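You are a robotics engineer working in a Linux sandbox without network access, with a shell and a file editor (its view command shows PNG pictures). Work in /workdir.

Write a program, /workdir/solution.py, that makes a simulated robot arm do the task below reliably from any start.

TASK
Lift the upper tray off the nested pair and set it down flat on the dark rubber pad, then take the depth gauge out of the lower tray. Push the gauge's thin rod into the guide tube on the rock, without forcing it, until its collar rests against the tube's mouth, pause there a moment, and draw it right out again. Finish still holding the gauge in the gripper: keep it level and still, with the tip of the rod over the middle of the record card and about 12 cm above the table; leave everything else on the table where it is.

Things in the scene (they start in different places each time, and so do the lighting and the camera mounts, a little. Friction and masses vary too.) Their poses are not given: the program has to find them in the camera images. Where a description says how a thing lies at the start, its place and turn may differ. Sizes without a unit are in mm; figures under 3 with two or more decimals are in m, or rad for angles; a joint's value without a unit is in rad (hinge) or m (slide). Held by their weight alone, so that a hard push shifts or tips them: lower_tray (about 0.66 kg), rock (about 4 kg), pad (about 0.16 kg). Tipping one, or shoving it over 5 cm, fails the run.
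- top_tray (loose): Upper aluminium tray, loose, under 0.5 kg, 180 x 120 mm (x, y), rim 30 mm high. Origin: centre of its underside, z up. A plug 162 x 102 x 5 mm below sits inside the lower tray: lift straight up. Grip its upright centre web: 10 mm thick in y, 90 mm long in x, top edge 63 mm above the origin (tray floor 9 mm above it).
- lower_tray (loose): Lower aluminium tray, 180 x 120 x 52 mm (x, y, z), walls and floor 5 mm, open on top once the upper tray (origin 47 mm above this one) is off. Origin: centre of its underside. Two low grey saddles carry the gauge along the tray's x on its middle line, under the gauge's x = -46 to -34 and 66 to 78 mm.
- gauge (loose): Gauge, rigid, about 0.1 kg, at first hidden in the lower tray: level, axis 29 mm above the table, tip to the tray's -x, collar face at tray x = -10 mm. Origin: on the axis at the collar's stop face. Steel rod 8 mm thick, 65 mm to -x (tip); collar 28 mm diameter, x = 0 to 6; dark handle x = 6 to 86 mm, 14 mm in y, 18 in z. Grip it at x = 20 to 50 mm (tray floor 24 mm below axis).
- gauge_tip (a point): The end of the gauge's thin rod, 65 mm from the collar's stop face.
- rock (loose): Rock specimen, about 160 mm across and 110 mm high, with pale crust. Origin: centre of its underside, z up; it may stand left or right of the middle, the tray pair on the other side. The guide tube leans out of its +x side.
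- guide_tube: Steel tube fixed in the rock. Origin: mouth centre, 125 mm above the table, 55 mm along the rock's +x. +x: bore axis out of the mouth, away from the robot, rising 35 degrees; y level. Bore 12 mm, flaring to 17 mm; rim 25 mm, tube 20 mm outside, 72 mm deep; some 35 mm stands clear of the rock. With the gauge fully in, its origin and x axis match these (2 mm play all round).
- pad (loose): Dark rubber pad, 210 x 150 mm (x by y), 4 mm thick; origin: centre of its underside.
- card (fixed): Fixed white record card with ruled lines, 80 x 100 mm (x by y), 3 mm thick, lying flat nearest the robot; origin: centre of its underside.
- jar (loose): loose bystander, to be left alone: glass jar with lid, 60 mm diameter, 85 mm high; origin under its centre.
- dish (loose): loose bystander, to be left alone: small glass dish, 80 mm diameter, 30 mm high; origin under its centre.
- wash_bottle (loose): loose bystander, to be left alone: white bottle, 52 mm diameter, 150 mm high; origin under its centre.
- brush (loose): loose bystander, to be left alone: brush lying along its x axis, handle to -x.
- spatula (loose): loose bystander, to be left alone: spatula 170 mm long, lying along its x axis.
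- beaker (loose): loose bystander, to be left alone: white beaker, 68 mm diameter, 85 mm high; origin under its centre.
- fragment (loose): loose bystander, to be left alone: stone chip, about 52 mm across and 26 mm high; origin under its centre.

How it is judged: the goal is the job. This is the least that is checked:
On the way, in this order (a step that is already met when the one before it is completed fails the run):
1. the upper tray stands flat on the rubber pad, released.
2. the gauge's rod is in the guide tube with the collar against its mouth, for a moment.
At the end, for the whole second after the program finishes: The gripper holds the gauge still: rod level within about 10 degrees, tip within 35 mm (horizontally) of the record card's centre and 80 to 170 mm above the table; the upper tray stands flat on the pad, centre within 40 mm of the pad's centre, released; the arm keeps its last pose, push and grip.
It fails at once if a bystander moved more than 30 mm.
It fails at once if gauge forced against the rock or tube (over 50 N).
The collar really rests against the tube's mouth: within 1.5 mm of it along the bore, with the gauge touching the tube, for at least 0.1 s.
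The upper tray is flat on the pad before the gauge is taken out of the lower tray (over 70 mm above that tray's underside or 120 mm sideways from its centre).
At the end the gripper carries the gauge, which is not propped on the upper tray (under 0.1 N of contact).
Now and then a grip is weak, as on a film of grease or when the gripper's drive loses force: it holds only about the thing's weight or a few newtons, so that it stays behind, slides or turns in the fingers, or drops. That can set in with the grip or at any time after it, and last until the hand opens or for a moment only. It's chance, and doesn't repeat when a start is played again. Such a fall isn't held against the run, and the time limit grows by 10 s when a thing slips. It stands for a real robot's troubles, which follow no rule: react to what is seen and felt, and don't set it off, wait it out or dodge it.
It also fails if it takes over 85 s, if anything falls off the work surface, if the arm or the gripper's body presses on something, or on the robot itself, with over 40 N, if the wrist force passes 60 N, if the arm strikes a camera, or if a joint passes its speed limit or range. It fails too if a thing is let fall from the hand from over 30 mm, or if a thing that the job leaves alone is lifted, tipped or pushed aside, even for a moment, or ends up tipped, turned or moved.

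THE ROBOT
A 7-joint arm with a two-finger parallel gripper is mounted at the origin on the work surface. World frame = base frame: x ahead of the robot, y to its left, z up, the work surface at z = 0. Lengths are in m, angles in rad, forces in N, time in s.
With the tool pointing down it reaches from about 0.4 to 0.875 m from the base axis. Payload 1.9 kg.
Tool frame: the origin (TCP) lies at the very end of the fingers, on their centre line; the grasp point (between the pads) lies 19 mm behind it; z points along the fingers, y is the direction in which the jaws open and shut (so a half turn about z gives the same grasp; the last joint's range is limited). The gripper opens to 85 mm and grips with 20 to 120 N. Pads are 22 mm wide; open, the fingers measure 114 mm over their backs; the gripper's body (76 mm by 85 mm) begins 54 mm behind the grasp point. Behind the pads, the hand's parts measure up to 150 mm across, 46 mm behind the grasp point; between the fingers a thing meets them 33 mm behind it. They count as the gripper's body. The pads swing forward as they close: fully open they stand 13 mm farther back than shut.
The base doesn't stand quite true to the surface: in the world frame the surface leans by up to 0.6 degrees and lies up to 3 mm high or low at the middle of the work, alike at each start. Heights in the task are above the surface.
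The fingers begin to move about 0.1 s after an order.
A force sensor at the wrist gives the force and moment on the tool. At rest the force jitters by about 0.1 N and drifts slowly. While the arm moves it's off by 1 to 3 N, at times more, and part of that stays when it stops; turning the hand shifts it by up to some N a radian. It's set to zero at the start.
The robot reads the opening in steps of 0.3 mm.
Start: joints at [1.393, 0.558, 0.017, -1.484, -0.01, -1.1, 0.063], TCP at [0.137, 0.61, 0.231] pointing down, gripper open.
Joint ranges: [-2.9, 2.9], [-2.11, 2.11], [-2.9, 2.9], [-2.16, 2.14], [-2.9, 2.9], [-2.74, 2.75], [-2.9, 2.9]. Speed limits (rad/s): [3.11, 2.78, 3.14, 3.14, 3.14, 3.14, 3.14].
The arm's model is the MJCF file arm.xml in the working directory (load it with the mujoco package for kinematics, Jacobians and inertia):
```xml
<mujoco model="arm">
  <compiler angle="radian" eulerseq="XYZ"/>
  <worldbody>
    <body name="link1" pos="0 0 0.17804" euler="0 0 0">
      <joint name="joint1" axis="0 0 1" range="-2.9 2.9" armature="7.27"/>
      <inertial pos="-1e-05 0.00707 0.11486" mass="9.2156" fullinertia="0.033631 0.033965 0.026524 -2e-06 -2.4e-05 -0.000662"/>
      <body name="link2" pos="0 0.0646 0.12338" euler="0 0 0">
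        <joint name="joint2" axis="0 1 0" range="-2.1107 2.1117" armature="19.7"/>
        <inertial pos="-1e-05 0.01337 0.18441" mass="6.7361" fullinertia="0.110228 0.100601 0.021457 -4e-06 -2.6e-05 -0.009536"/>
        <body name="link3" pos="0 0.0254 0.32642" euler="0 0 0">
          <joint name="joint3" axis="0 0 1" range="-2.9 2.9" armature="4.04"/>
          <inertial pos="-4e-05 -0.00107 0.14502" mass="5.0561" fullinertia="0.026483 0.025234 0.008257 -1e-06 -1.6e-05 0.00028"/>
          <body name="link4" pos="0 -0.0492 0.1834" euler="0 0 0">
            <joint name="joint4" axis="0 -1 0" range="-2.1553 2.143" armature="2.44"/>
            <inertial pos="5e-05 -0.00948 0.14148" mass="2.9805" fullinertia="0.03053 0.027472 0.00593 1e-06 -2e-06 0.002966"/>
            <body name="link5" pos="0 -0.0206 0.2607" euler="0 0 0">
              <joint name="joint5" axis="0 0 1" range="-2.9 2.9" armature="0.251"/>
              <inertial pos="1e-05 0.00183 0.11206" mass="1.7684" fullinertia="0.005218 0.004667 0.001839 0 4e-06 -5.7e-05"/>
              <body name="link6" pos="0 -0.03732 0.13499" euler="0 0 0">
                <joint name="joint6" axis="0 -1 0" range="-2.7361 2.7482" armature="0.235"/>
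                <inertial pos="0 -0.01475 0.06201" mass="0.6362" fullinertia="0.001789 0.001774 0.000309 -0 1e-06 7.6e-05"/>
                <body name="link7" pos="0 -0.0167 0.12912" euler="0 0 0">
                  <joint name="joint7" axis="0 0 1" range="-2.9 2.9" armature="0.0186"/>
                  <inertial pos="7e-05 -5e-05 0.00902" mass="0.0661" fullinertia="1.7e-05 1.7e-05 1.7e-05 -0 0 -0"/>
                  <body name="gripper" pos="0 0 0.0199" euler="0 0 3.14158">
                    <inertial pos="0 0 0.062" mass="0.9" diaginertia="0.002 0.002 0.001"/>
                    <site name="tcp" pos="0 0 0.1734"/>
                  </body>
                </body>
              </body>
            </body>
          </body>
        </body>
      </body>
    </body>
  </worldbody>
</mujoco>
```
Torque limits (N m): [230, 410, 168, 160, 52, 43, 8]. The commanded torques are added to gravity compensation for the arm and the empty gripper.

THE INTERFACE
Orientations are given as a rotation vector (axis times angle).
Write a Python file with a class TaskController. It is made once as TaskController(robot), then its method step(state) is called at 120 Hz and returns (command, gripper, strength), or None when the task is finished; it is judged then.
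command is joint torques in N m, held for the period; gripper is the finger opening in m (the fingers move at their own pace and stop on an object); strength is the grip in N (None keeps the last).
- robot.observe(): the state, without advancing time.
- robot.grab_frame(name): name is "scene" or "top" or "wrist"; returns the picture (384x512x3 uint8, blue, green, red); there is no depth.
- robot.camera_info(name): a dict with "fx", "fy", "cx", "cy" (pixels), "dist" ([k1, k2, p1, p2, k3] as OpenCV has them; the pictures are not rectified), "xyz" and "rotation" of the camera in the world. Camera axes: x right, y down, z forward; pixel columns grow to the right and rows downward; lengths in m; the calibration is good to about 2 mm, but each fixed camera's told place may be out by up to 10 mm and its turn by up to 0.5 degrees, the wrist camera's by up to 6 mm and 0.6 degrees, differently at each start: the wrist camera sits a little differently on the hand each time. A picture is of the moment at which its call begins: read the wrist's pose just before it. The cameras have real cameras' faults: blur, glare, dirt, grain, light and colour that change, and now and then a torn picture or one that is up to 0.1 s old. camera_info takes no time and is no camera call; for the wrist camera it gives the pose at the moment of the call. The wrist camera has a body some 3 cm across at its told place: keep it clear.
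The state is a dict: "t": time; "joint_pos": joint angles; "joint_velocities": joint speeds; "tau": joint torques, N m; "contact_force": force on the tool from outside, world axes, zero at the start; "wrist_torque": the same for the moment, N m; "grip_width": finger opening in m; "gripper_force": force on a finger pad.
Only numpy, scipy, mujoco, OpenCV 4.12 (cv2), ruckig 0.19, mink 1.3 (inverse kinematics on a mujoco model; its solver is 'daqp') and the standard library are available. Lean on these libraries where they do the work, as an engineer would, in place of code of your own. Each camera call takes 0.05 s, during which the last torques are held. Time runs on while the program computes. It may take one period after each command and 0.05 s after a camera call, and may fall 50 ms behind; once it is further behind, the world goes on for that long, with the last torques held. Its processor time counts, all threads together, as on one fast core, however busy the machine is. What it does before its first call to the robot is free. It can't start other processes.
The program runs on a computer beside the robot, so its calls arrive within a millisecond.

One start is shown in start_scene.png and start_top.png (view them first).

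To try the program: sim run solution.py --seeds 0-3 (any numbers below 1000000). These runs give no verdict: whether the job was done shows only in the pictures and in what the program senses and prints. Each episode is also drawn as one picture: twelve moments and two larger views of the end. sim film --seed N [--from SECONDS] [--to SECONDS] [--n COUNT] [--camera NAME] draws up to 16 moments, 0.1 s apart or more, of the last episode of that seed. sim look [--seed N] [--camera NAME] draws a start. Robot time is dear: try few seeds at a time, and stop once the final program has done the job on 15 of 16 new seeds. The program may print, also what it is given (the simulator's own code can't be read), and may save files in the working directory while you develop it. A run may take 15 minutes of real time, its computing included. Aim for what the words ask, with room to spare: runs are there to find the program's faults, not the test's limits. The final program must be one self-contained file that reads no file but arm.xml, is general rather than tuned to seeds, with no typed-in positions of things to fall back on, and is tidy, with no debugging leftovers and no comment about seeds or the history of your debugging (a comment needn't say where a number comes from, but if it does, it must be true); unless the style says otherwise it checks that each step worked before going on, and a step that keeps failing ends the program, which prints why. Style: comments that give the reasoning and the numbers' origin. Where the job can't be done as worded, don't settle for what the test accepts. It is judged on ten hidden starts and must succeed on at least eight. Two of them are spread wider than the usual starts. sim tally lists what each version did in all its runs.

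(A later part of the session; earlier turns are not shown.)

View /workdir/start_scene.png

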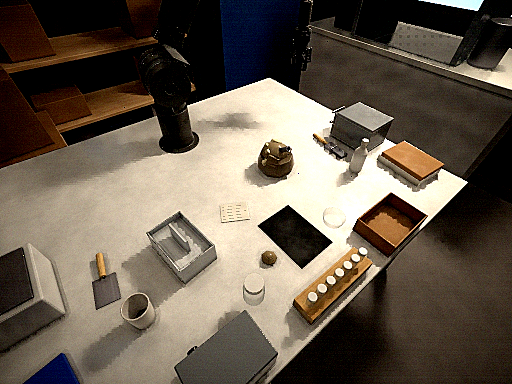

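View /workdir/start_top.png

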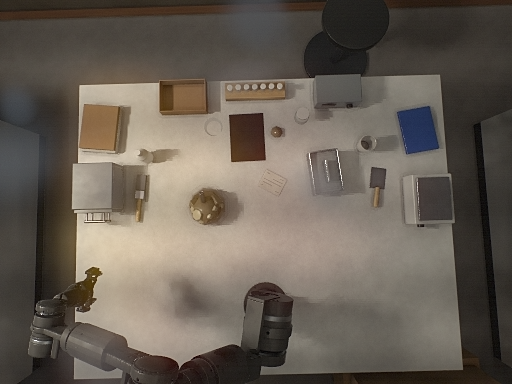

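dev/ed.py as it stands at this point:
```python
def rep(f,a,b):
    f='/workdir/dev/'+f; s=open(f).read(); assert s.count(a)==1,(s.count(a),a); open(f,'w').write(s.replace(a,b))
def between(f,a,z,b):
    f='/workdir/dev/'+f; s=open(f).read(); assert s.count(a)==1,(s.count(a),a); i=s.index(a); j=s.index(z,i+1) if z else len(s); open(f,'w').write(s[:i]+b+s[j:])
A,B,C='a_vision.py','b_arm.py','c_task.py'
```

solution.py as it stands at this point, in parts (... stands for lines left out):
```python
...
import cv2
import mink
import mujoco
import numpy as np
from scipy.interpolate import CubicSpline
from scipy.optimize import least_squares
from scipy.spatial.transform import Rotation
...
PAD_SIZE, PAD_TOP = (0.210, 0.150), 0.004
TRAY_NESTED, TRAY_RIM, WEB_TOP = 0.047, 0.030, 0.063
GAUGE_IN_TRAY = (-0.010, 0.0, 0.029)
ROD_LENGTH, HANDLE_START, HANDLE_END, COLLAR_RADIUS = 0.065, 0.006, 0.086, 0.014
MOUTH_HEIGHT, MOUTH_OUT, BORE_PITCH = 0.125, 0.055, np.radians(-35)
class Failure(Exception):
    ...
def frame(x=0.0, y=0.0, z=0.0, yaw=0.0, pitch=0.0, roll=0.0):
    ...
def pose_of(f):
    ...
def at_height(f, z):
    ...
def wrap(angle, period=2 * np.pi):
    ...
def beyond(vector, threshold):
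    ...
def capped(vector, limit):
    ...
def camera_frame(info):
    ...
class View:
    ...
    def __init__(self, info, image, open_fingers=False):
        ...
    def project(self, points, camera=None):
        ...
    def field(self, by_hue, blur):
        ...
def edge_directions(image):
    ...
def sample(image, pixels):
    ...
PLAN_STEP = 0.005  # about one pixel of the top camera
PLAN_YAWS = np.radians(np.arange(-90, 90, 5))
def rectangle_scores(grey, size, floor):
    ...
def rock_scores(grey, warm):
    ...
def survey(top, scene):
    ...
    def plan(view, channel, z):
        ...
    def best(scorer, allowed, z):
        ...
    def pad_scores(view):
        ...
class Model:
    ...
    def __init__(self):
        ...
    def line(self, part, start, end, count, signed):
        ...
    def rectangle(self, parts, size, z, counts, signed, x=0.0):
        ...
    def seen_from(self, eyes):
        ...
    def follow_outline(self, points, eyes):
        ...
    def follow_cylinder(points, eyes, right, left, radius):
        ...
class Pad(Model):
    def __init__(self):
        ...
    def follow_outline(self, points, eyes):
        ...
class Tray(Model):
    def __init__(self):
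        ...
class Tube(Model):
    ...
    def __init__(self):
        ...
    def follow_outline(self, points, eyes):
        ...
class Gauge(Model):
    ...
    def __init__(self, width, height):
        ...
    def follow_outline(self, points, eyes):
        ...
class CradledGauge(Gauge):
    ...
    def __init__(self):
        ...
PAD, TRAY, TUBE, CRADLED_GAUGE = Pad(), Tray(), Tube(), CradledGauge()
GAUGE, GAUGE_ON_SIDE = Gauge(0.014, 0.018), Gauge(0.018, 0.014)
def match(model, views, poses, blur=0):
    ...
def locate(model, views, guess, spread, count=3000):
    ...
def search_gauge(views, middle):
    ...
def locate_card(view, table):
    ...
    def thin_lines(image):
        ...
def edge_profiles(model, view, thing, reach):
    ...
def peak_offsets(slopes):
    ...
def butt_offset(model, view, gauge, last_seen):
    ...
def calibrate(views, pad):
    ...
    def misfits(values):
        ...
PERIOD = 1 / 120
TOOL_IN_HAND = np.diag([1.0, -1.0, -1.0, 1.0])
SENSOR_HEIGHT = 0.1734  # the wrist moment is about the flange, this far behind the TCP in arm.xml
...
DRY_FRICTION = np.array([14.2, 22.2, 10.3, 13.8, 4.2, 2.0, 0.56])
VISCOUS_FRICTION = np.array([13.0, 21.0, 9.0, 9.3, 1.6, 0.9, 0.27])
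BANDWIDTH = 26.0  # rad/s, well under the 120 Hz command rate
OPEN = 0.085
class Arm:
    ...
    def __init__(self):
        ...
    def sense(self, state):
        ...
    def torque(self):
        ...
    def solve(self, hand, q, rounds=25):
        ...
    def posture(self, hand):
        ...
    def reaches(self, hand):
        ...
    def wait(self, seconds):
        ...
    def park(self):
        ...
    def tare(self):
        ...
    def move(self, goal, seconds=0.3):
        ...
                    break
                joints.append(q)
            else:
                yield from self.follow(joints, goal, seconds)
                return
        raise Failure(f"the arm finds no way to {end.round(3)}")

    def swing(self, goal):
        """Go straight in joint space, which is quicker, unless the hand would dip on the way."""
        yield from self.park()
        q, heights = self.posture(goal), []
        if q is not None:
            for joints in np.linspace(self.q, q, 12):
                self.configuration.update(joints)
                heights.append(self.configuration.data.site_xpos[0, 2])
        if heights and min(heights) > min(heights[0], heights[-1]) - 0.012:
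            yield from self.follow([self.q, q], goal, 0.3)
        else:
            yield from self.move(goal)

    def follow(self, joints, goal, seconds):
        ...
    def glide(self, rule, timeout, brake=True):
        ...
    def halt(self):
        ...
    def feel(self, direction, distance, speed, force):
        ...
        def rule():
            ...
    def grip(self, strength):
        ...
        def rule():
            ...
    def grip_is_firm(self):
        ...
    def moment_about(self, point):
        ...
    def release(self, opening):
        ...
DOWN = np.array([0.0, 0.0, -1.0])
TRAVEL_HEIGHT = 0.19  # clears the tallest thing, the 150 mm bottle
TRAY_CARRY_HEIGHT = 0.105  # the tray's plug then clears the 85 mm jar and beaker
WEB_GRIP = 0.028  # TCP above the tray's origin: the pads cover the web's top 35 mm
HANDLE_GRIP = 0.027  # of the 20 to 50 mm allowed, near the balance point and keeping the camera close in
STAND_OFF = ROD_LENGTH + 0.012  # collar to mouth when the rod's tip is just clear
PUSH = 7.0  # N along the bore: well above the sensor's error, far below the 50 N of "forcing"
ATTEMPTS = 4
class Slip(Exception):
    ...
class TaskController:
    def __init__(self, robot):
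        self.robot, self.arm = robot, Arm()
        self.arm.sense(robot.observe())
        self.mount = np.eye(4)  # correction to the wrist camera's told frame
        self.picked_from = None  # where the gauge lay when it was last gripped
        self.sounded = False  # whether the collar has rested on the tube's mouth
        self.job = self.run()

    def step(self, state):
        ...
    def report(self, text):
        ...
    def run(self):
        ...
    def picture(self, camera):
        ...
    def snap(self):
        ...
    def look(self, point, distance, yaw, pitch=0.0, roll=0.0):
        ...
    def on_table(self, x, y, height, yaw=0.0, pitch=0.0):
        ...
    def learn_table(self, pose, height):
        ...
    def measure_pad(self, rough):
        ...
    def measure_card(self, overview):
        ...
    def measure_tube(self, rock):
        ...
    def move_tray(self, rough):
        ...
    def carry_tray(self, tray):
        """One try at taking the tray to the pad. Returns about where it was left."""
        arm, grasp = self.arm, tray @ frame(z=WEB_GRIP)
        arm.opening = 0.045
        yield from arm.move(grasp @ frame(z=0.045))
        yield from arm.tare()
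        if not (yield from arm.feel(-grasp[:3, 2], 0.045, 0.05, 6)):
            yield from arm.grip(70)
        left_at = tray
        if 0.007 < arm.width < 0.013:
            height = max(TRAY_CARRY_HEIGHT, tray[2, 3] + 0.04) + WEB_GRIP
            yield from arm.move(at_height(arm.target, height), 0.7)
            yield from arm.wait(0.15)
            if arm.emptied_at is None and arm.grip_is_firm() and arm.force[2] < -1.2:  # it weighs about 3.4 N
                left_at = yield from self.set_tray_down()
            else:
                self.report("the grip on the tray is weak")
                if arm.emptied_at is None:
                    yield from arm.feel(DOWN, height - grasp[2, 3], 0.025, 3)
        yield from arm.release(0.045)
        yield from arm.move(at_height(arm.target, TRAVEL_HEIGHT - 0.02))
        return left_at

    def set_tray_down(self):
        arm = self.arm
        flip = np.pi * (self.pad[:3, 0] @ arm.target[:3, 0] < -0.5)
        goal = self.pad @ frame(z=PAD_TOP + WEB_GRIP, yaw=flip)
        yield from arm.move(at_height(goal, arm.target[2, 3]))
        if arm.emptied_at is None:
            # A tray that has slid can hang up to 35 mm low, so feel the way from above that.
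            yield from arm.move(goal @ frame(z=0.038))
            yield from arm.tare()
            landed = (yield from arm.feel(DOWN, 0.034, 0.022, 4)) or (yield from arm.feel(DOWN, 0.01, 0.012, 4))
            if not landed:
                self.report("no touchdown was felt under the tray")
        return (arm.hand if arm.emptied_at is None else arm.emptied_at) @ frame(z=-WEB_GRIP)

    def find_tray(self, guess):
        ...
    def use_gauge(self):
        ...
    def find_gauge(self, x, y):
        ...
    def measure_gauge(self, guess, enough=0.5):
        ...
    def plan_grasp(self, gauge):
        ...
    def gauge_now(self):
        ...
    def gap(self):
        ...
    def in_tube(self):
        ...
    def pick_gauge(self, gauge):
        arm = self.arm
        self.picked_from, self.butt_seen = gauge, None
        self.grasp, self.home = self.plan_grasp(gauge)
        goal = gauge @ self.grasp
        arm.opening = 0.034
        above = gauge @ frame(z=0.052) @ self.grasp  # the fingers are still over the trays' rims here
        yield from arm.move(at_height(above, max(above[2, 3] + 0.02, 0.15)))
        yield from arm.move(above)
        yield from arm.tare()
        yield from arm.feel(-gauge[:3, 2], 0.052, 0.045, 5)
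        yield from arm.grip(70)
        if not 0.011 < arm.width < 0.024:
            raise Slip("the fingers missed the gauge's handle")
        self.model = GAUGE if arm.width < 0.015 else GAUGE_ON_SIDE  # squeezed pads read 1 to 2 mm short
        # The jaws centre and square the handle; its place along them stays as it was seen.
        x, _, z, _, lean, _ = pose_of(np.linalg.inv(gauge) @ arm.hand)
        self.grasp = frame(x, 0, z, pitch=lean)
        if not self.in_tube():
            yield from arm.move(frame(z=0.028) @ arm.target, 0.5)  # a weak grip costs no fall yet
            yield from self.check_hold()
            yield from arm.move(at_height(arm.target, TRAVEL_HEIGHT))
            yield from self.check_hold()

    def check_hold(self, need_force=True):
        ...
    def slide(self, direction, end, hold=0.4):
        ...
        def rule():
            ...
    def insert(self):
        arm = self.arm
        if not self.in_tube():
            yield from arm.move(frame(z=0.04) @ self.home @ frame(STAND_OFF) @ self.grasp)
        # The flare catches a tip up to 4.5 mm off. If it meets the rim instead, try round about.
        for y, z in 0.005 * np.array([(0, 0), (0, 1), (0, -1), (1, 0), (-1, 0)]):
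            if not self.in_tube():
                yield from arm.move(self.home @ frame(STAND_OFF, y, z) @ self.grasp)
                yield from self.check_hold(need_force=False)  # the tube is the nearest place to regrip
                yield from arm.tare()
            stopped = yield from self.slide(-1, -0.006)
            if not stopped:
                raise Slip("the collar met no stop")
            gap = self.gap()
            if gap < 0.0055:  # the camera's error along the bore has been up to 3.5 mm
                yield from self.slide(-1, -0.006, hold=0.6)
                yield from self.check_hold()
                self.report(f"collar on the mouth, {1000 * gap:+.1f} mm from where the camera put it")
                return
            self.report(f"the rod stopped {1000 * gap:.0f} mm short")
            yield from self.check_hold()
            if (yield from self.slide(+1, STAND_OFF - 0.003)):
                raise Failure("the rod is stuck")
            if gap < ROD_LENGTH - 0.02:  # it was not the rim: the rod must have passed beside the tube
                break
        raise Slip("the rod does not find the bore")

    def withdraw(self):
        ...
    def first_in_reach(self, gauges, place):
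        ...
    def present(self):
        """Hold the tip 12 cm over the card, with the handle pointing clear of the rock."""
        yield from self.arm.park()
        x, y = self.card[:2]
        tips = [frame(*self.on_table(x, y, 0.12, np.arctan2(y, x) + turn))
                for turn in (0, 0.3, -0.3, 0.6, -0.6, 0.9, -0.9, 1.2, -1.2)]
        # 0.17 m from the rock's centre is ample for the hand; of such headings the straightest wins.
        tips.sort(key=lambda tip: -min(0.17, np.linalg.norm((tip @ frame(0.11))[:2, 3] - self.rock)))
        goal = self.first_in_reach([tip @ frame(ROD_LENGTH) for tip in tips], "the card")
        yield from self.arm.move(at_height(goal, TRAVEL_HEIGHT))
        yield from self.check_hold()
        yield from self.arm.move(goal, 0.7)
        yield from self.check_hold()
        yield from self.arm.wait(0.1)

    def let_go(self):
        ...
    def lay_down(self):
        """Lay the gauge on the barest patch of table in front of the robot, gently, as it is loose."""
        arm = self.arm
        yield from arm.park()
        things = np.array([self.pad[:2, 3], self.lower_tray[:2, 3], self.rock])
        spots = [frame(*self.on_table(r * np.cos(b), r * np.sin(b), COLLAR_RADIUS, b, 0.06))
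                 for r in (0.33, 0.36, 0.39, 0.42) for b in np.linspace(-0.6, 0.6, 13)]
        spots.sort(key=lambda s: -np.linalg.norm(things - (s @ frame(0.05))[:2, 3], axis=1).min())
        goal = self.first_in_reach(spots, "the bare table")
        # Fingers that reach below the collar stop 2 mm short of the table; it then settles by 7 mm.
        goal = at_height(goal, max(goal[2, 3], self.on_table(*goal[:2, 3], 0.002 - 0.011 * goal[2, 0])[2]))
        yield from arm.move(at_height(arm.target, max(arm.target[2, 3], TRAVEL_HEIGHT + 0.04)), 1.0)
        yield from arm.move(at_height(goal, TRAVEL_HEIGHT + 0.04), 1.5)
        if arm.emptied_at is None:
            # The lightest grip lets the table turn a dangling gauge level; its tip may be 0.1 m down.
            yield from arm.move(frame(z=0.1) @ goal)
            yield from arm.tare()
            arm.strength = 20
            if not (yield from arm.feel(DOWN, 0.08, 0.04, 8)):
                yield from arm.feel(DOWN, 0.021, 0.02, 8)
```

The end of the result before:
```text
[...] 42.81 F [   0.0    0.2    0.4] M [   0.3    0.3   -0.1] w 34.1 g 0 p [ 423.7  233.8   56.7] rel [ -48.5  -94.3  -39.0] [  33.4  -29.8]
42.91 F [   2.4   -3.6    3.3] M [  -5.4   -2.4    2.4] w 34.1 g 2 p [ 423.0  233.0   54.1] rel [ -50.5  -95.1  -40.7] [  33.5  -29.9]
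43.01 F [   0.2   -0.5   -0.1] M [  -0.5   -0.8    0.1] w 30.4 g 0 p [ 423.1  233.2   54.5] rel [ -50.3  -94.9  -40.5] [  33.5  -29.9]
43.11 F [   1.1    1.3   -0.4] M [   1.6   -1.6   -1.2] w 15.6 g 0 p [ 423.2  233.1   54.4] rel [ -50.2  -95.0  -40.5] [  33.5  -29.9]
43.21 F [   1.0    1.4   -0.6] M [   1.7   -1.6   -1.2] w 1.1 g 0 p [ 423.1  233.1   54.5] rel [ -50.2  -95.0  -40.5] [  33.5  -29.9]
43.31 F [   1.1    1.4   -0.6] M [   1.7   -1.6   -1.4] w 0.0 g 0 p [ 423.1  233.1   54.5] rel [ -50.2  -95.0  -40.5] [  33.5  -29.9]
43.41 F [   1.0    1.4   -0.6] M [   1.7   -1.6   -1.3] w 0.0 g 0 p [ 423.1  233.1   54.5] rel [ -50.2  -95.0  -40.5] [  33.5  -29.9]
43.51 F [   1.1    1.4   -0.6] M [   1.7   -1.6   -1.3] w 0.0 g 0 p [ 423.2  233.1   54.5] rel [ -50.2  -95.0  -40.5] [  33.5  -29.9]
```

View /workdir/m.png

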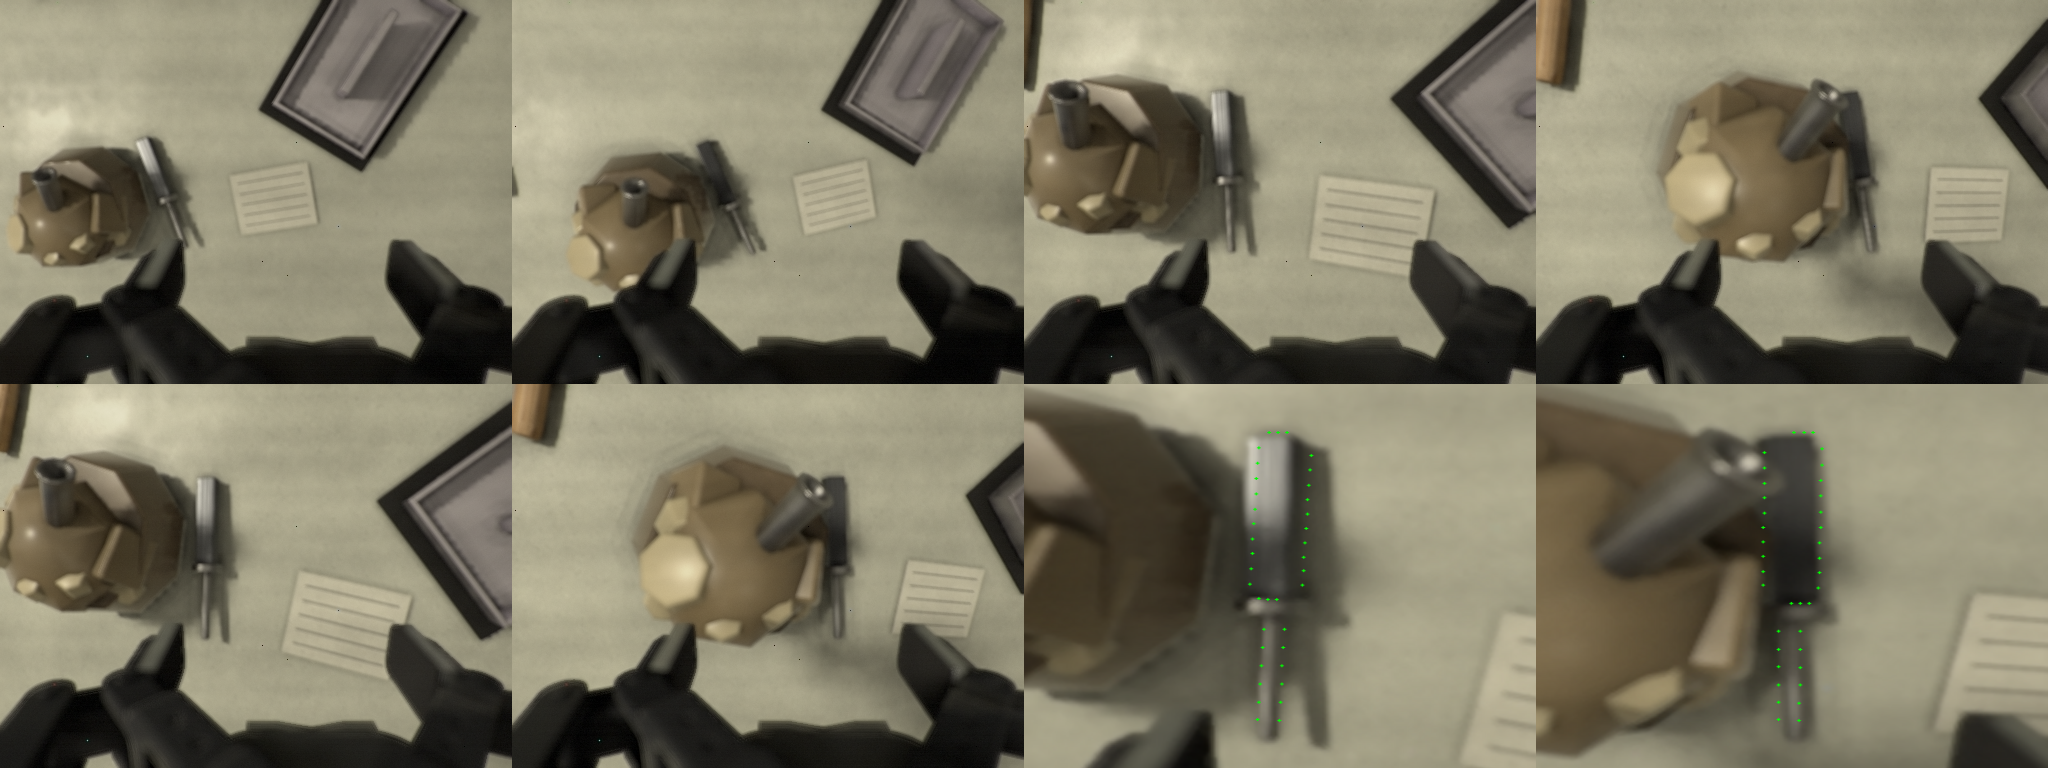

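```bash
cd /workdir/dev; python - <<'E'
from ed import *
rep(B,'''    def swing(self''','''    def carry(self, goal):
        """Move at a mean 0.18 m/s, so that a thing that slips lands where it is and is not flung."""
        yield from self.move(goal, np.linalg.norm((goal - self.target)[:3, 3]) / 0.18)

    def swing(self''')
rep(C,'arm.move(at_height(goal, arm.target[2, 3]))','arm.carry(at_height(goal, arm.target[2, 3]))')
rep(C,'arm.move(frame(z=0.04) @ self.home','arm.carry(frame(z=0.04) @ self.home')
rep(C,'self.arm.move(at_height(goal, TRAVEL_HEIGHT))','self.arm.carry(at_height(goal, TRAVEL_HEIGHT))')
rep(C,'arm.move(at_height(goal, TRAVEL_HEIGHT + 0.04), 1.5)','arm.carry(at_height(goal, TRAVEL_HEIGHT + 0.04))')
between(C,'        self.picked_from, self.butt_seen = gauge','        yield from arm.grip(70)\n        if not 0.011','''        # Feel the way from just over the tray's rim or, once the gauge has strayed, from higher up.
        height = 0.052 if self.picked_from is None else 0.09
        self.picked_from, self.butt_seen = gauge, None
        self.grasp, self.home = self.plan_grasp(gauge)
        arm.opening = 0.034
        above = gauge @ frame(z=height) @ self.grasp
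        yield from arm.move(at_height(above, max(above[2, 3] + 0.01, TRAVEL_HEIGHT - 0.03)))
        yield from arm.move(above)
        yield from arm.tare()
        yield from arm.feel(-gauge[:3, 2], height, 0.045, 5)
''')
rep(C,'''        self.picked_from = None  # where''','''        self.camera_in_hand = self.table_facts = None
        self.pad = self.tube = self.lower_tray = None  # frames, once measured
        self.card = self.rock = None  # centres, once measured
        self.grasp = self.home = None  # see plan_grasp
        self.model = self.butt_seen = None  # see check_hold
        self.picked_from = None  # where''')
E
cd ..; cat dev/a_vision.py dev/b_arm.py dev/c_task.py > solution.py; awk 'length>120' solution.py; wc -l solution.py; cat dev/c_task.py; python dev/mock.py 24
```

```text
        for lean, roll in np.radians([(14, 0), (18, 0), (22, 0), (22, 15), (26, 25), (26, 40), (8, 0), (8, 25), (0, 40)]):
1220 solution.py


# ---------------------------------------------------------------- the job

DOWN = np.array([0.0, 0.0, -1.0])
TRAVEL_HEIGHT = 0.19  # clears the tallest thing, the 150 mm bottle
TRAY_CARRY_HEIGHT = 0.105  # the tray's plug then clears the 85 mm jar and beaker
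WEB_GRIP = 0.028  # TCP above the tray's origin: the pads cover the web's top 35 mm
HANDLE_GRIP = 0.027  # of the 20 to 50 mm allowed, near the balance point and keeping the camera close in
STAND_OFF = ROD_LENGTH + 0.012  # collar to mouth when the rod's tip is just clear
PUSH = 7.0  # N along the bore: well above the sensor's error, far below the 50 N of "forcing"
ATTEMPTS = 4


class Slip(Exception):
    """The gauge is not where it should be in the fingers."""


class TaskController:
    def __init__(self, robot):
        self.robot, self.arm = robot, Arm()
        self.arm.sense(robot.observe())
        self.mount = np.eye(4)  # correction to the wrist camera's told frame
        self.camera_in_hand = self.table_facts = None
        self.pad = self.tube = self.lower_tray = None  # frames, once measured
        self.card = self.rock = None  # centres, once measured
        self.grasp = self.home = None  # see plan_grasp
        self.model = self.butt_seen = None  # see check_hold
        self.picked_from = None  # where the gauge lay when it was last gripped
        self.sounded = False  # whether the collar has rested on the tube's mouth
        self.job = self.run()

    def step(self, state):
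        self.arm.sense(state)
        try:
            next(self.job)
        except StopIteration:
            return None
        except Failure as failure:
            self.report(f"giving up: {failure}")
            return None
        return self.arm.torque(), self.arm.opening, self.arm.strength

    def report(self, text):
        print(f"{self.arm.time:5.1f} s  {text}")

    def run(self):
        yield from self.arm.park()
        pad, rock, tray = survey(self.picture("top"), self.picture("scene"))
        self.camera_in_hand = np.linalg.inv(self.arm.hand) @ camera_frame(self.robot.camera_info("wrist"))
        overview = yield from self.measure_pad(pad)
        yield from self.measure_card(overview)
        yield from self.measure_tube(rock)
        yield from self.move_tray(tray)
        yield from self.use_gauge()
        self.report("done")

    # ------------------------------------------------------------ looking

    def picture(self, camera):
        """The median of three frames, which outvotes a torn or stale one."""
        info = self.robot.camera_info(camera)
        image = np.sort([self.robot.grab_frame(camera) for _ in range(3)], axis=0)[1]
        view = View(info, image, open_fingers=camera == "wrist" and self.arm.width > 0.07)
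        if camera == "wrist":
            view.frame = view.told @ self.mount
        return view

    def snap(self):
        yield from self.arm.wait(0.1)  # a picture may be this old
        yield from self.arm.park()
        return self.picture("wrist")

    def look(self, point, distance, yaw, pitch=0.0, roll=0.0):
        """Take a picture with the point just above the open fingers, from above all obstacles.

        Rolled views also put the point to one side, so that dirt on the lens cannot spoil them all.
        """
        self.arm.opening = OPEN
        if self.arm.target[2, 3] < TRAVEL_HEIGHT - 0.03:
            yield from self.arm.move(at_height(self.arm.target, TRAVEL_HEIGHT - 0.02))
        bearing = np.arctan2(point[1], point[0])
        for tilt in (0, 0.1, -0.1, 0.2, -0.2, 0.3, -0.3, 0.45, -0.45, 0.6):  # to bring the wrist in reach
            turn = frame(yaw=bearing, pitch=tilt) @ frame(0, 0, 0, yaw - bearing, pitch, roll)
            camera = turn @ self.camera_in_hand
            ray = camera[:3, :3] @ [0.04 - 0.7 * roll, -0.07, 1]
            lowest = (TRAVEL_HEIGHT - 0.02 + camera[2, 3] - point[2]) / -ray[2]
            hand = frame(*point[:3] - camera[:3, 3] - ray * max(distance, lowest)) @ turn
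            if self.arm.reaches(hand):
                yield from self.arm.swing(hand)
                return (yield from self.snap())
        raise Failure(f"the camera cannot be brought over {point[:2].round(2)}")

    def on_table(self, x, y, height, yaw=0.0, pitch=0.0):
        """The pose of something at a height above the table, which leans a little."""
        slope_x, slope_y, level = np.linalg.lstsq(self.table_facts[:, :3], self.table_facts[:, 3], rcond=None)[0]
        surface = frame(x, y, level + slope_x * x + slope_y * y + height, 0, -slope_x, slope_y)
        return pose_of(surface @ frame(yaw=yaw, pitch=pitch))

    def learn_table(self, pose, height):
        """Add a thing of known height to the fit of the table's plane, as good to 1 mm."""
        self.table_facts = np.r_[self.table_facts, np.array([[*pose[:2], 1, pose[2] - height]]) / 0.001]

    def measure_pad(self, rough):
        """Calibrate the wrist camera. Turning the hand shows the mount's error across the fingers,
        tilting it the error along them, and a far view tells a turned mount from a shifted one."""
        overview = yield from self.look(np.array([0.51, 0, 0]), 0.5, 0, -0.1)  # the near half of the work
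        views = [overview]
        for extra in ([(1.3, -0.45), (0, 0.25), (-1.3, -0.45)], [(-0.5, -0.1), (0.5, -0.1)]):
            for yaw, pitch in extra:
                views.append((yield from self.look(rough, 0.3, yaw, pitch)))
            pad, _ = locate(PAD, views[-1:], rough, [0.04, 0.04, 0, 0.15, 0, 0], 1000)
            self.mount, pad, misfit = calibrate(views, pad)
            if misfit < 0.6:
                self.pad = frame(*pad)
                # The pad's own tilt is only good to about 0.005; the tube and the trays refine it.
                self.table_facts = np.c_[np.eye(2, 3), -self.pad[:2, 2]] / 0.005
                self.learn_table(pad, 0)
                return overview
        raise Failure("the wrist camera's views of the pad do not agree")

    def measure_card(self, overview):
        """The card lies nearest the robot. If the overview leaves doubt, look closer on each side."""
        fits = []
        for side in (0, 0.12, -0.12):
            middle = self.on_table(0.48, side, 0)
            view = (yield from self.look(middle, 0.38, 0)) if side else overview
            fits.append(locate_card(view, frame(*middle)))
            self.card, score = max(fits, key=lambda fit: fit[1])
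            if score > 0.45:
                return
        if score < 0.3:
            raise Failure("the record card was not found")

    def measure_tube(self, rock):
        """From above the tube's heading shows best; the views from either side give its height."""
        tube = guess = self.on_table(rock[0] + MOUTH_OUT, rock[1], MOUTH_HEIGHT, 0, BORE_PITCH)
        views = []
        for pitch, roll in ((-0.1, 0), (-0.1, -0.28), (-0.1, 0.28), (0.1, 0.14), (0.1, -0.14)):
            views.append((yield from self.look(tube, 0.2, tube[3] / 2, pitch, roll * np.sign(rock[1]))))
            tube, _ = locate(TUBE, views, guess, [0.05, 0.07, 0.008 * (len(views) > 1), 0.9, 0, 0], 20000)
            scores = np.array([match(TUBE, [view], tube[None])[0] for view in views])
            clear = [view for view, score in zip(views, scores) if score > max(0.2, 0.6 * scores.max())]
            if len(clear) >= (3 if len(views) < 5 else 2):
                tube, _ = locate(TUBE, clear, self.on_table(*tube[:2], MOUTH_HEIGHT, tube[3], BORE_PITCH),
                                 [0.004, 0.004, 0.008, 0.1, 0, 0])
                self.tube = frame(*tube)
                self.learn_table(tube, MOUTH_HEIGHT)
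                self.rock = (frame(*tube[:4]) @ frame(-MOUTH_OUT))[:2, 3]
                return
        raise Failure("the guide tube was not found")

    # ------------------------------------------------------------ the upper tray

    def move_tray(self, rough):
        views = []
        for roll in np.sign(rough[1]) * np.array([0.17, -0.17]):
            views.append((yield from self.look(rough + [0, 0, TRAY_RIM, 0, 0, 0], 0.3, rough[3], -0.1, roll)))
        tray, score = locate(TRAY, views, self.on_table(*rough[:4]), [0.04, 0.04, 0.005, 0.2, 0, 0], 6000)
        if score < 0.25:
            raise Failure("the trays were not found")
        self.lower_tray = frame(*tray) @ frame(z=-TRAY_NESTED)
        self.learn_table(tray, TRAY_NESTED)
        for _ in range(ATTEMPTS):
            left_at = yield from self.carry_tray(frame(*tray))
            tray = yield from self.find_tray(pose_of(left_at))
            x, y, z, _, pitch, roll = pose_of(np.linalg.inv(self.pad) @ frame(*tray))
            # Within 22 mm the whole plug is on the rubber. Lying on anything would raise or tilt it.
            if max(abs(x), abs(y)) < 0.022 and z < PAD_TOP + 0.008 and np.hypot(pitch, roll) < 0.1:
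                self.report(f"tray on the pad, {1000 * np.hypot(x, y):.0f} mm off its centre")
                return
            self.report("the tray is not on the pad: gripping it again")
        raise Failure("the upper tray could not be set on the pad")

    def carry_tray(self, tray):
        """One try at taking the tray to the pad. Returns about where it was left."""
        arm, grasp = self.arm, tray @ frame(z=WEB_GRIP)
        arm.opening = 0.045
        yield from arm.move(grasp @ frame(z=0.045))
        yield from arm.tare()
        if not (yield from arm.feel(-grasp[:3, 2], 0.045, 0.05, 6)):
            yield from arm.grip(70)
        left_at = tray
        if 0.007 < arm.width < 0.013:
            height = max(TRAY_CARRY_HEIGHT, tray[2, 3] + 0.04) + WEB_GRIP
            yield from arm.move(at_height(arm.target, height), 0.7)
            yield from arm.wait(0.15)
            if arm.emptied_at is None and arm.grip_is_firm() and arm.force[2] < -1.2:  # it weighs about 3.4 N
                left_at = yield from self.set_tray_down()
            else:
                self.report("the grip on the tray is weak")
                if arm.emptied_at is None:
                    yield from arm.feel(DOWN, height - grasp[2, 3], 0.025, 3)
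        yield from arm.release(0.045)
        yield from arm.move(at_height(arm.target, TRAVEL_HEIGHT - 0.02))
        return left_at

    def set_tray_down(self):
        arm = self.arm
        flip = np.pi * (self.pad[:3, 0] @ arm.target[:3, 0] < -0.5)
        goal = self.pad @ frame(z=PAD_TOP + WEB_GRIP, yaw=flip)
        yield from arm.carry(at_height(goal, arm.target[2, 3]))
        if arm.emptied_at is None:
            # A tray that has slid can hang up to 35 mm low, so feel the way from above that.
            yield from arm.move(goal @ frame(z=0.038))
            yield from arm.tare()
            landed = (yield from arm.feel(DOWN, 0.034, 0.022, 4)) or (yield from arm.feel(DOWN, 0.01, 0.012, 4))
            if not landed:
                self.report("no touchdown was felt under the tray")
        return (arm.hand if arm.emptied_at is None else arm.emptied_at) @ frame(z=-WEB_GRIP)

    def find_tray(self, guess):
        """Look for it flat on the pad or still nested; otherwise it may lie anyhow near the guess."""
        for base, height in ((self.pad, PAD_TOP), (self.lower_tray, TRAY_NESTED)):
            if np.linalg.norm(guess[:2] - base[:2, 3]) < 0.015:
                flat = pose_of(base @ frame(z=height))
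                view = yield from self.look(flat + [0, 0, TRAY_RIM, 0, 0, 0], 0.33, flat[3], -0.1)
                tray, score = locate(TRAY, [view], flat, [0.015, 0.015, 0.002, 0.1, 0, 0], 1000)
                if score > 0.5:
                    return tray
        guess = self.on_table(*guess[:2], 0.03, guess[3])
        views = [(yield from self.look(guess, 0.48, guess[3], -0.1))]
        tray, _ = locate(TRAY, views, guess, [0.14, 0.16, 0.025, 0.7, 0.25, 0.45], 120000)
        for roll in (0.2, -0.2):
            views.append((yield from self.look(tray + [0, 0, TRAY_RIM, 0, 0, 0], 0.33, tray[3], -0.1, roll)))
        tray, score = locate(TRAY, views, self.on_table(*tray[:2], 0.035, tray[3]),
                             [0.03, 0.04, 0.035, 0.15, 0.4, 0.6], 50000)
        if score < 0.25:
            raise Failure("the upper tray was not found again")
        level, level_score = locate(TRAY, views, np.r_[tray[:4], 0, 0], [0.01, 0.01, 0.01, 0.05, 0, 0], 1000)
        return level if level_score > score - 0.07 else tray  # believe a tilt only if it fits clearly better

    # ------------------------------------------------------------ the gauge

    def use_gauge(self):
        left_at, fell = self.lower_tray @ frame(*GAUGE_IN_TRAY), False
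        for _ in range(ATTEMPTS):
            gauge = None if fell else (yield from self.measure_gauge(pose_of(left_at)))
            if gauge is None:
                gauge = yield from self.find_gauge(*left_at[:2, 3])
            try:
                yield from self.pick_gauge(frame(*gauge))
                if not self.sounded:
                    yield from self.insert()
                    self.sounded = True
                if self.in_tube():
                    yield from self.withdraw()
                yield from self.present()
                return
            except Slip as slip:
                self.report(f"{slip}: gripping it again")
                left_at, fell = yield from self.let_go()
        raise Failure("the gauge could not be held")

    def find_gauge(self, x, y):
        """Search for a fallen gauge round a spot, then farther afield.

        Tray corners have scored up to 0.53 as a gauge, so less than that is accepted only last.
        """
        for dx, dy, enough in ((0, 0, 0.55), (-0.08, 0.2, 0.55), (-0.08, -0.2, 0.55), (0, 0, 0.45)):
< truncated lines 263-271 >
...ilure("the gauge was not found")

    def measure_gauge(self, guess, enough=0.5):
        """Its pose, from a view on either side of it; None if it does not show."""
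        bearing = np.arctan2(guess[1], guess[0])
        yaw = bearing + wrap(guess[3] - bearing, np.pi)
        views = []
        for roll in np.sign(guess[1]) * np.array([0.24, -0.24]):
            views.append((yield from self.look((frame(*guess) @ frame(0.02))[:3, 3], 0.24, yaw, -0.15, roll)))
        # Where it rests fixes its tilt, or more. A freer fit is believed only if clearly better.
        if np.linalg.norm(guess[:3] - self.tube[:3, 3]) < 0.04:
            gauge, score = locate(GAUGE, views, pose_of(self.tube @ frame(0.015)), [0.02, 0.02, 0.015, 0.07, 0.07, 0])
            return gauge if score > 0.3 else None
        fits = []
        if np.linalg.norm(guess[:2] - self.lower_tray[:2, 3]) < 0.05:
            cradled = self.on_table(*guess[:2], GAUGE_IN_TRAY[2], guess[3])
            cradled, _ = locate(CRADLED_GAUGE, views, cradled, [0.03, 0.03, 0.003, 0.2, 0, 0])
            slid = np.array([pose_of(frame(*cradled) @ frame(x)) for x in np.arange(-0.01, 0.01, 0.0003)])
            scores = match(GAUGE, views, slid)
            if self.picked_from is None and scores.max() > 0.2:  # not touched yet, so still on its saddles
                return slid[scores.argmax()]
            fits.append((scores.max() + 0.14, slid[scores.argmax()]))
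        for model in (GAUGE, GAUGE_ON_SIDE):  # lying on its collar and the butt of its handle
            droop = (COLLAR_RADIUS - model.height / 2) / (HANDLE_END - HANDLE_START)
            lying = self.on_table(*guess[:2], COLLAR_RADIUS + 0.002, guess[3], droop)
            lying, score = locate(model, views, lying, [0.03, 0.03, 0.005, 0.4, 0, 0], 5000)
            fits.append((score + 0.07, lying))
        leaning = self.on_table(*guess[:2], 0.04, guess[3])
        leaning, score = locate(GAUGE, views, leaning, [0.03, 0.03, 0.03, 0.4, 0.5, 0], 30000)
        fits.append((score, leaning))
        score, gauge = max(fits, key=lambda fit: fit[0])
        return gauge if score > enough else None

    def plan_grasp(self, gauge):
        """Choose the hand's frame on the gauge, and the gauge's frame when it is home in the tube.

        The tube faces away from the robot, so a square grip would bring the wrist nearer the base
        than the elbow can fold. The hand therefore leans towards the butt, as little as will do;
        rolling the gauge about its rod gains more room still.
        """
        above_table = gauge[2, 3] - self.on_table(*gauge[:2, 3], 0)[2]
        # How far below the axis the fingers may go: 5 mm short of the lower tray's floor when the
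        # gauge is on its saddles, 2 mm short of whatever else it lies on.
        room = 0.019 if above_table > 0.025 and abs(gauge[2, 0]) < 0.02 or above_table > 0.1 else 0.0095
        outwards = -np.sign(self.tube[1, 3])
        for lean, roll in np.radians([(14, 0), (18, 0), (22, 0), (22, 15), (26, 25), (26, 40), (8, 0), (8, 25), (0, 40)]):
            depth = (room - 0.011 * np.sin(lean)) / np.cos(lean)  # a pad's corner is 11 mm off centre
            grasp = frame(HANDLE_GRIP, pitch=lean) @ frame(z=-depth)
            home = self.tube @ frame(roll=roll * outwards)
            stations = [gauge, at_height(gauge, TRAVEL_HEIGHT), home @ frame(-0.015), home @ frame(0.13)]
            if all(self.arm.reaches(station @ grasp) for station in stations[:2 if self.sounded else 4]):
                return grasp, home
        raise Failure("no grip on the gauge is in reach")

    def gauge_now(self):
        return self.arm.hand @ np.linalg.inv(self.grasp)

    def gap(self):
        """From the collar to the tube's mouth, along the bore."""
        return (self.gauge_now()[:3, 3] - self.tube[:3, 3]) @ self.tube[:3, 0]

    def in_tube(self):
        x, y, z = (np.linalg.inv(self.tube) @ self.gauge_now())[:3, 3]
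        return -0.02 < x < ROD_LENGTH - 0.025 and np.hypot(y, z) < 0.012

    def pick_gauge(self, gauge):
        arm = self.arm
        # Feel the way from just over the tray's rim or, once the gauge has strayed, from higher up.
        height = 0.052 if self.picked_from is None else 0.09
        self.picked_from, self.butt_seen = gauge, None
        self.grasp, self.home = self.plan_grasp(gauge)
        arm.opening = 0.034
        above = gauge @ frame(z=height) @ self.grasp
        yield from arm.move(at_height(above, max(above[2, 3] + 0.01, TRAVEL_HEIGHT - 0.03)))
        yield from arm.move(above)
        yield from arm.tare()
        yield from arm.feel(-gauge[:3, 2], height, 0.045, 5)
        yield from arm.grip(70)
        if not 0.011 < arm.width < 0.024:
            raise Slip("the fingers missed the gauge's handle")
        self.model = GAUGE if arm.width < 0.015 else GAUGE_ON_SIDE  # squeezed pads read 1 to 2 mm short
        # The jaws centre and square the handle; its place along them stays as it was seen.
        x, _, z, _, lean, _ = pose_of(np.linalg.inv(gauge) @ arm.hand)
        self.grasp = frame(x, 0, z, pitch=lean)
        if not self.in_tube():
            yield from arm.move(frame(z=0.028) @ arm.target, 0.5)  # a weak grip costs no fall yet
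            yield from self.check_hold()
            yield from arm.move(at_height(arm.target, TRAVEL_HEIGHT))
            yield from self.check_hold()

    def check_hold(self, need_force=True):
        """Raise Slip unless the pads still press and the handle's butt is where it was.

        In the wrist picture, 3 pixels at the butt are 1 mm of sliding or 2 degrees of turning. With a
        good grip it has shown up to 11 pixels from its predicted place, but steady to within one.
        """
        view = yield from self.snap()
        if self.arm.emptied_at is not None:
            raise Slip("the gauge left the fingers")
        if need_force and not self.arm.grip_is_firm():
            raise Slip("the grip on the gauge is weak")
        butt = butt_offset(self.model, view, self.gauge_now(), self.butt_seen)
        if butt is not None:
            if abs(butt) > 15 or self.butt_seen is not None and abs(butt - self.butt_seen) > 3:
                raise Slip("the gauge moved in the fingers")
            self.butt_seen = butt

    def slide(self, direction, end, hold=0.4):
        """Move the gauge along its rod, in (-1) or out (+1), giving way to the tube on all sides.

        Returns True if it is stopped for the hold time before the gap gets to the end value.
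        """
        arm, gaps, stopped = self.arm, [], False
        limit = PUSH if direction < 0 else 2 * PUSH

        def rule():
            nonlocal stopped
            gauge, gap = self.gauge_now(), self.gap()
            axis = gauge[:3, 0]
            resistance = -direction * arm.force @ axis
            gaps.append(gap if resistance > 0.3 * limit else np.nan)
            ticks = int(hold / PERIOD)
            stopped = len(gaps) > ticks and np.ptp(gaps[-ticks:]) < 0.0004
            if stopped or direction * (gap - end) > 0:
                return None
            # Going in, it is slow where the tip meets the mouth and where the collar does.
            speed = 0.04 if direction > 0 or 0.009 < gap < ROD_LENGTH - 0.01 else 0.014
            speed = np.clip(0.002 * (limit - resistance) if resistance > 2.5 else speed, -0.01, speed)
            # Turning about the middle of the engaged rod frees it when it binds at both ends.
            pivot = gauge[:3, 3] - axis * (min(gap, ROD_LENGTH) + ROD_LENGTH) / 2
            moment = arm.moment_about(pivot)
            spin = capped(0.25 * beyond(moment - axis * (moment @ axis), 0.15), 0.06) * (gap < 0.045)
            aside = capped(0.0015 * beyond(arm.force - axis * (arm.force @ axis), 1.8), 0.01)
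            return direction * speed * axis + aside + np.cross(spin, arm.hand[:3, 3] - pivot), spin

        finished = yield from arm.glide(rule, 7.0)
        return stopped or not finished

    def insert(self):
        arm = self.arm
        if not self.in_tube():
            yield from arm.carry(frame(z=0.04) @ self.home @ frame(STAND_OFF) @ self.grasp)
        # The flare catches a tip up to 4.5 mm off. If it meets the rim instead, try round about.
        for y, z in 0.005 * np.array([(0, 0), (0, 1), (0, -1), (1, 0), (-1, 0)]):
            if not self.in_tube():
                yield from arm.move(self.home @ frame(STAND_OFF, y, z) @ self.grasp)
                yield from self.check_hold(need_force=False)  # the tube is the nearest place to regrip
                yield from arm.tare()
            stopped = yield from self.slide(-1, -0.006)
            if not stopped:
                raise Slip("the collar met no stop")
            gap = self.gap()
            if gap < 0.0055:  # the camera's error along the bore has been up to 3.5 mm
                yield from self.slide(-1, -0.006, hold=0.6)
                yield from self.check_hold()
                self.report(f"collar on the mouth, {1000 * gap:+.1f} mm from where the camera put it")
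                return
            self.report(f"the rod stopped {1000 * gap:.0f} mm short")
            yield from self.check_hold()
            if (yield from self.slide(+1, STAND_OFF - 0.003)):
                raise Failure("the rod is stuck")
            if gap < ROD_LENGTH - 0.02:  # it was not the rim: the rod must have passed beside the tube
                break
        raise Slip("the rod does not find the bore")

    def withdraw(self):
        for gap in (0.025, STAND_OFF):  # look once while the tube could still carry the gauge
            if (yield from self.slide(+1, gap)):
                raise Failure("the rod is stuck in the tube")
            if self.in_tube():
                yield from self.check_hold()
        # Carry on along the bore, so that even a gauge that lags in the fingers comes right out.
        yield from self.arm.move(frame(*0.05 * self.tube[:3, 0]) @ self.arm.target)

    def first_in_reach(self, gauges, place):
        """The hand's frame for the first of these gauge frames that the arm can reach."""
        for gauge in gauges:
            if self.arm.reaches(gauge @ self.grasp):
                return gauge @ self.grasp
        raise Failure(f"{place} is out of reach")

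    def present(self):
        """Hold the tip 12 cm over the card, with the handle pointing clear of the rock."""
        yield from self.arm.park()
        x, y = self.card[:2]
        tips = [frame(*self.on_table(x, y, 0.12, np.arctan2(y, x) + turn))
                for turn in (0, 0.3, -0.3, 0.6, -0.6, 0.9, -0.9, 1.2, -1.2)]
        # 0.17 m from the rock's centre is ample for the hand; of such headings the straightest wins.
        tips.sort(key=lambda tip: -min(0.17, np.linalg.norm((tip @ frame(0.11))[:2, 3] - self.rock)))
        goal = self.first_in_reach([tip @ frame(ROD_LENGTH) for tip in tips], "the card")
        yield from self.arm.carry(at_height(goal, TRAVEL_HEIGHT))
        yield from self.check_hold()
        yield from self.arm.move(goal, 0.7)
        yield from self.check_hold()
        yield from self.arm.wait(0.1)

    def let_go(self):
        """Put the gauge down where it can be gripped afresh. Returns about where, and if it fell."""
        arm = self.arm
        if arm.emptied_at is None:
            lifted = (self.gauge_now() - self.picked_from)[:3, 3]
            if self.in_tube():
                yield from self.slide(-1, 0)
            elif np.linalg.norm(lifted[:2]) < 0.005:  # still right above where it lay
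                if not (yield from arm.feel(DOWN, max(lifted[2] - 0.03, 0), 0.06, 5)):
                    yield from arm.feel(DOWN, min(lifted[2], 0.03), 0.025, 5)
            else:
                yield from self.lay_down()
        left_at = (arm.hand if arm.emptied_at is None else arm.emptied_at) @ np.linalg.inv(self.grasp)
        fell = arm.emptied_at is not None and np.linalg.norm((left_at - self.picked_from)[:3, 3]) > 0.05
        yield from arm.release(0.034)
        yield from arm.move(frame(z=0.06) @ arm.target)
        x, y, z = (np.linalg.inv(self.tube) @ left_at)[:3, 3]
        if x < STAND_OFF and np.hypot(y, z) < 0.012:
            return self.tube, False
        x, y, _, yaw = pose_of(left_at)[:4]
        return frame(*self.on_table(x, y, COLLAR_RADIUS, yaw)), fell

    def lay_down(self):
        """Lay the gauge on the barest patch of table in front of the robot, gently, as it is loose."""
        arm = self.arm
        yield from arm.park()
        things = np.array([self.pad[:2, 3], self.lower_tray[:2, 3], self.rock])
        spots = [frame(*self.on_table(r * np.cos(b), r * np.sin(b), COLLAR_RADIUS, b, 0.06))
                 for r in (0.33, 0.36, 0.39, 0.42) for b in np.linspace(-0.6, 0.6, 13)]
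        spots.sort(key=lambda s: -np.linalg.norm(things - (s @ frame(0.05))[:2, 3], axis=1).min())
        goal = self.first_in_reach(spots, "the bare table")
        # Fingers that reach below the collar stop 2 mm short of the table; it then settles by 7 mm.
        goal = at_height(goal, max(goal[2, 3], self.on_table(*goal[:2, 3], 0.002 - 0.011 * goal[2, 0])[2]))
        yield from arm.move(at_height(arm.target, max(arm.target[2, 3], TRAVEL_HEIGHT + 0.04)), 1.0)
        yield from arm.carry(at_height(goal, TRAVEL_HEIGHT + 0.04))
        if arm.emptied_at is None:
            # The lightest grip lets the table turn a dangling gauge level; its tip may be 0.1 m down.
            yield from arm.move(frame(z=0.1) @ goal)
            yield from arm.tare()
            arm.strength = 20
            if not (yield from arm.feel(DOWN, 0.08, 0.04, 8)):
                yield from arm.feel(DOWN, 0.021, 0.02, 8)
multiprocessing.pool.RemoteTraceback: 
"""
Traceback (most recent call last):
ValueError: not enough values to unpack (expected 2, got 0)

During handling of the above exception, another exception occurred:

Traceback (most recent call last):
  File "/workdir/dev/mock.py", line 28, in one
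    if G and c.in_tube() and c.gap()<0: f=-c.gap()*2e4*c.tube[:3,0]
             ~~~~~~~~~^^
  File "/workdir/solution.py", line 1045, in in_tube
    x, y, z = (np.linalg.inv(self.tube) @ self.gauge_now())[:3, 3]
               ~~~~~~~~~~~~~^^^^^^^^^^^
numpy.linalg.LinAlgError: 0-dimensional array given. Array must be at least two-dimensional
"""

The above exception was the direct cause of the following exception:

Traceback (most recent call last):
  File "/workdir/dev/mock.py", line 31, in <module>
    with Pool(4) as p: res=p.map(one,range(int(sys.argv[1])))
                           ~~~~~^^^^^^^^^^^^^^^^^^^^^^^^^^^^^
numpy.linalg.LinAlgError: 0-dimensional array given. Array must be at least two-dimensional
```

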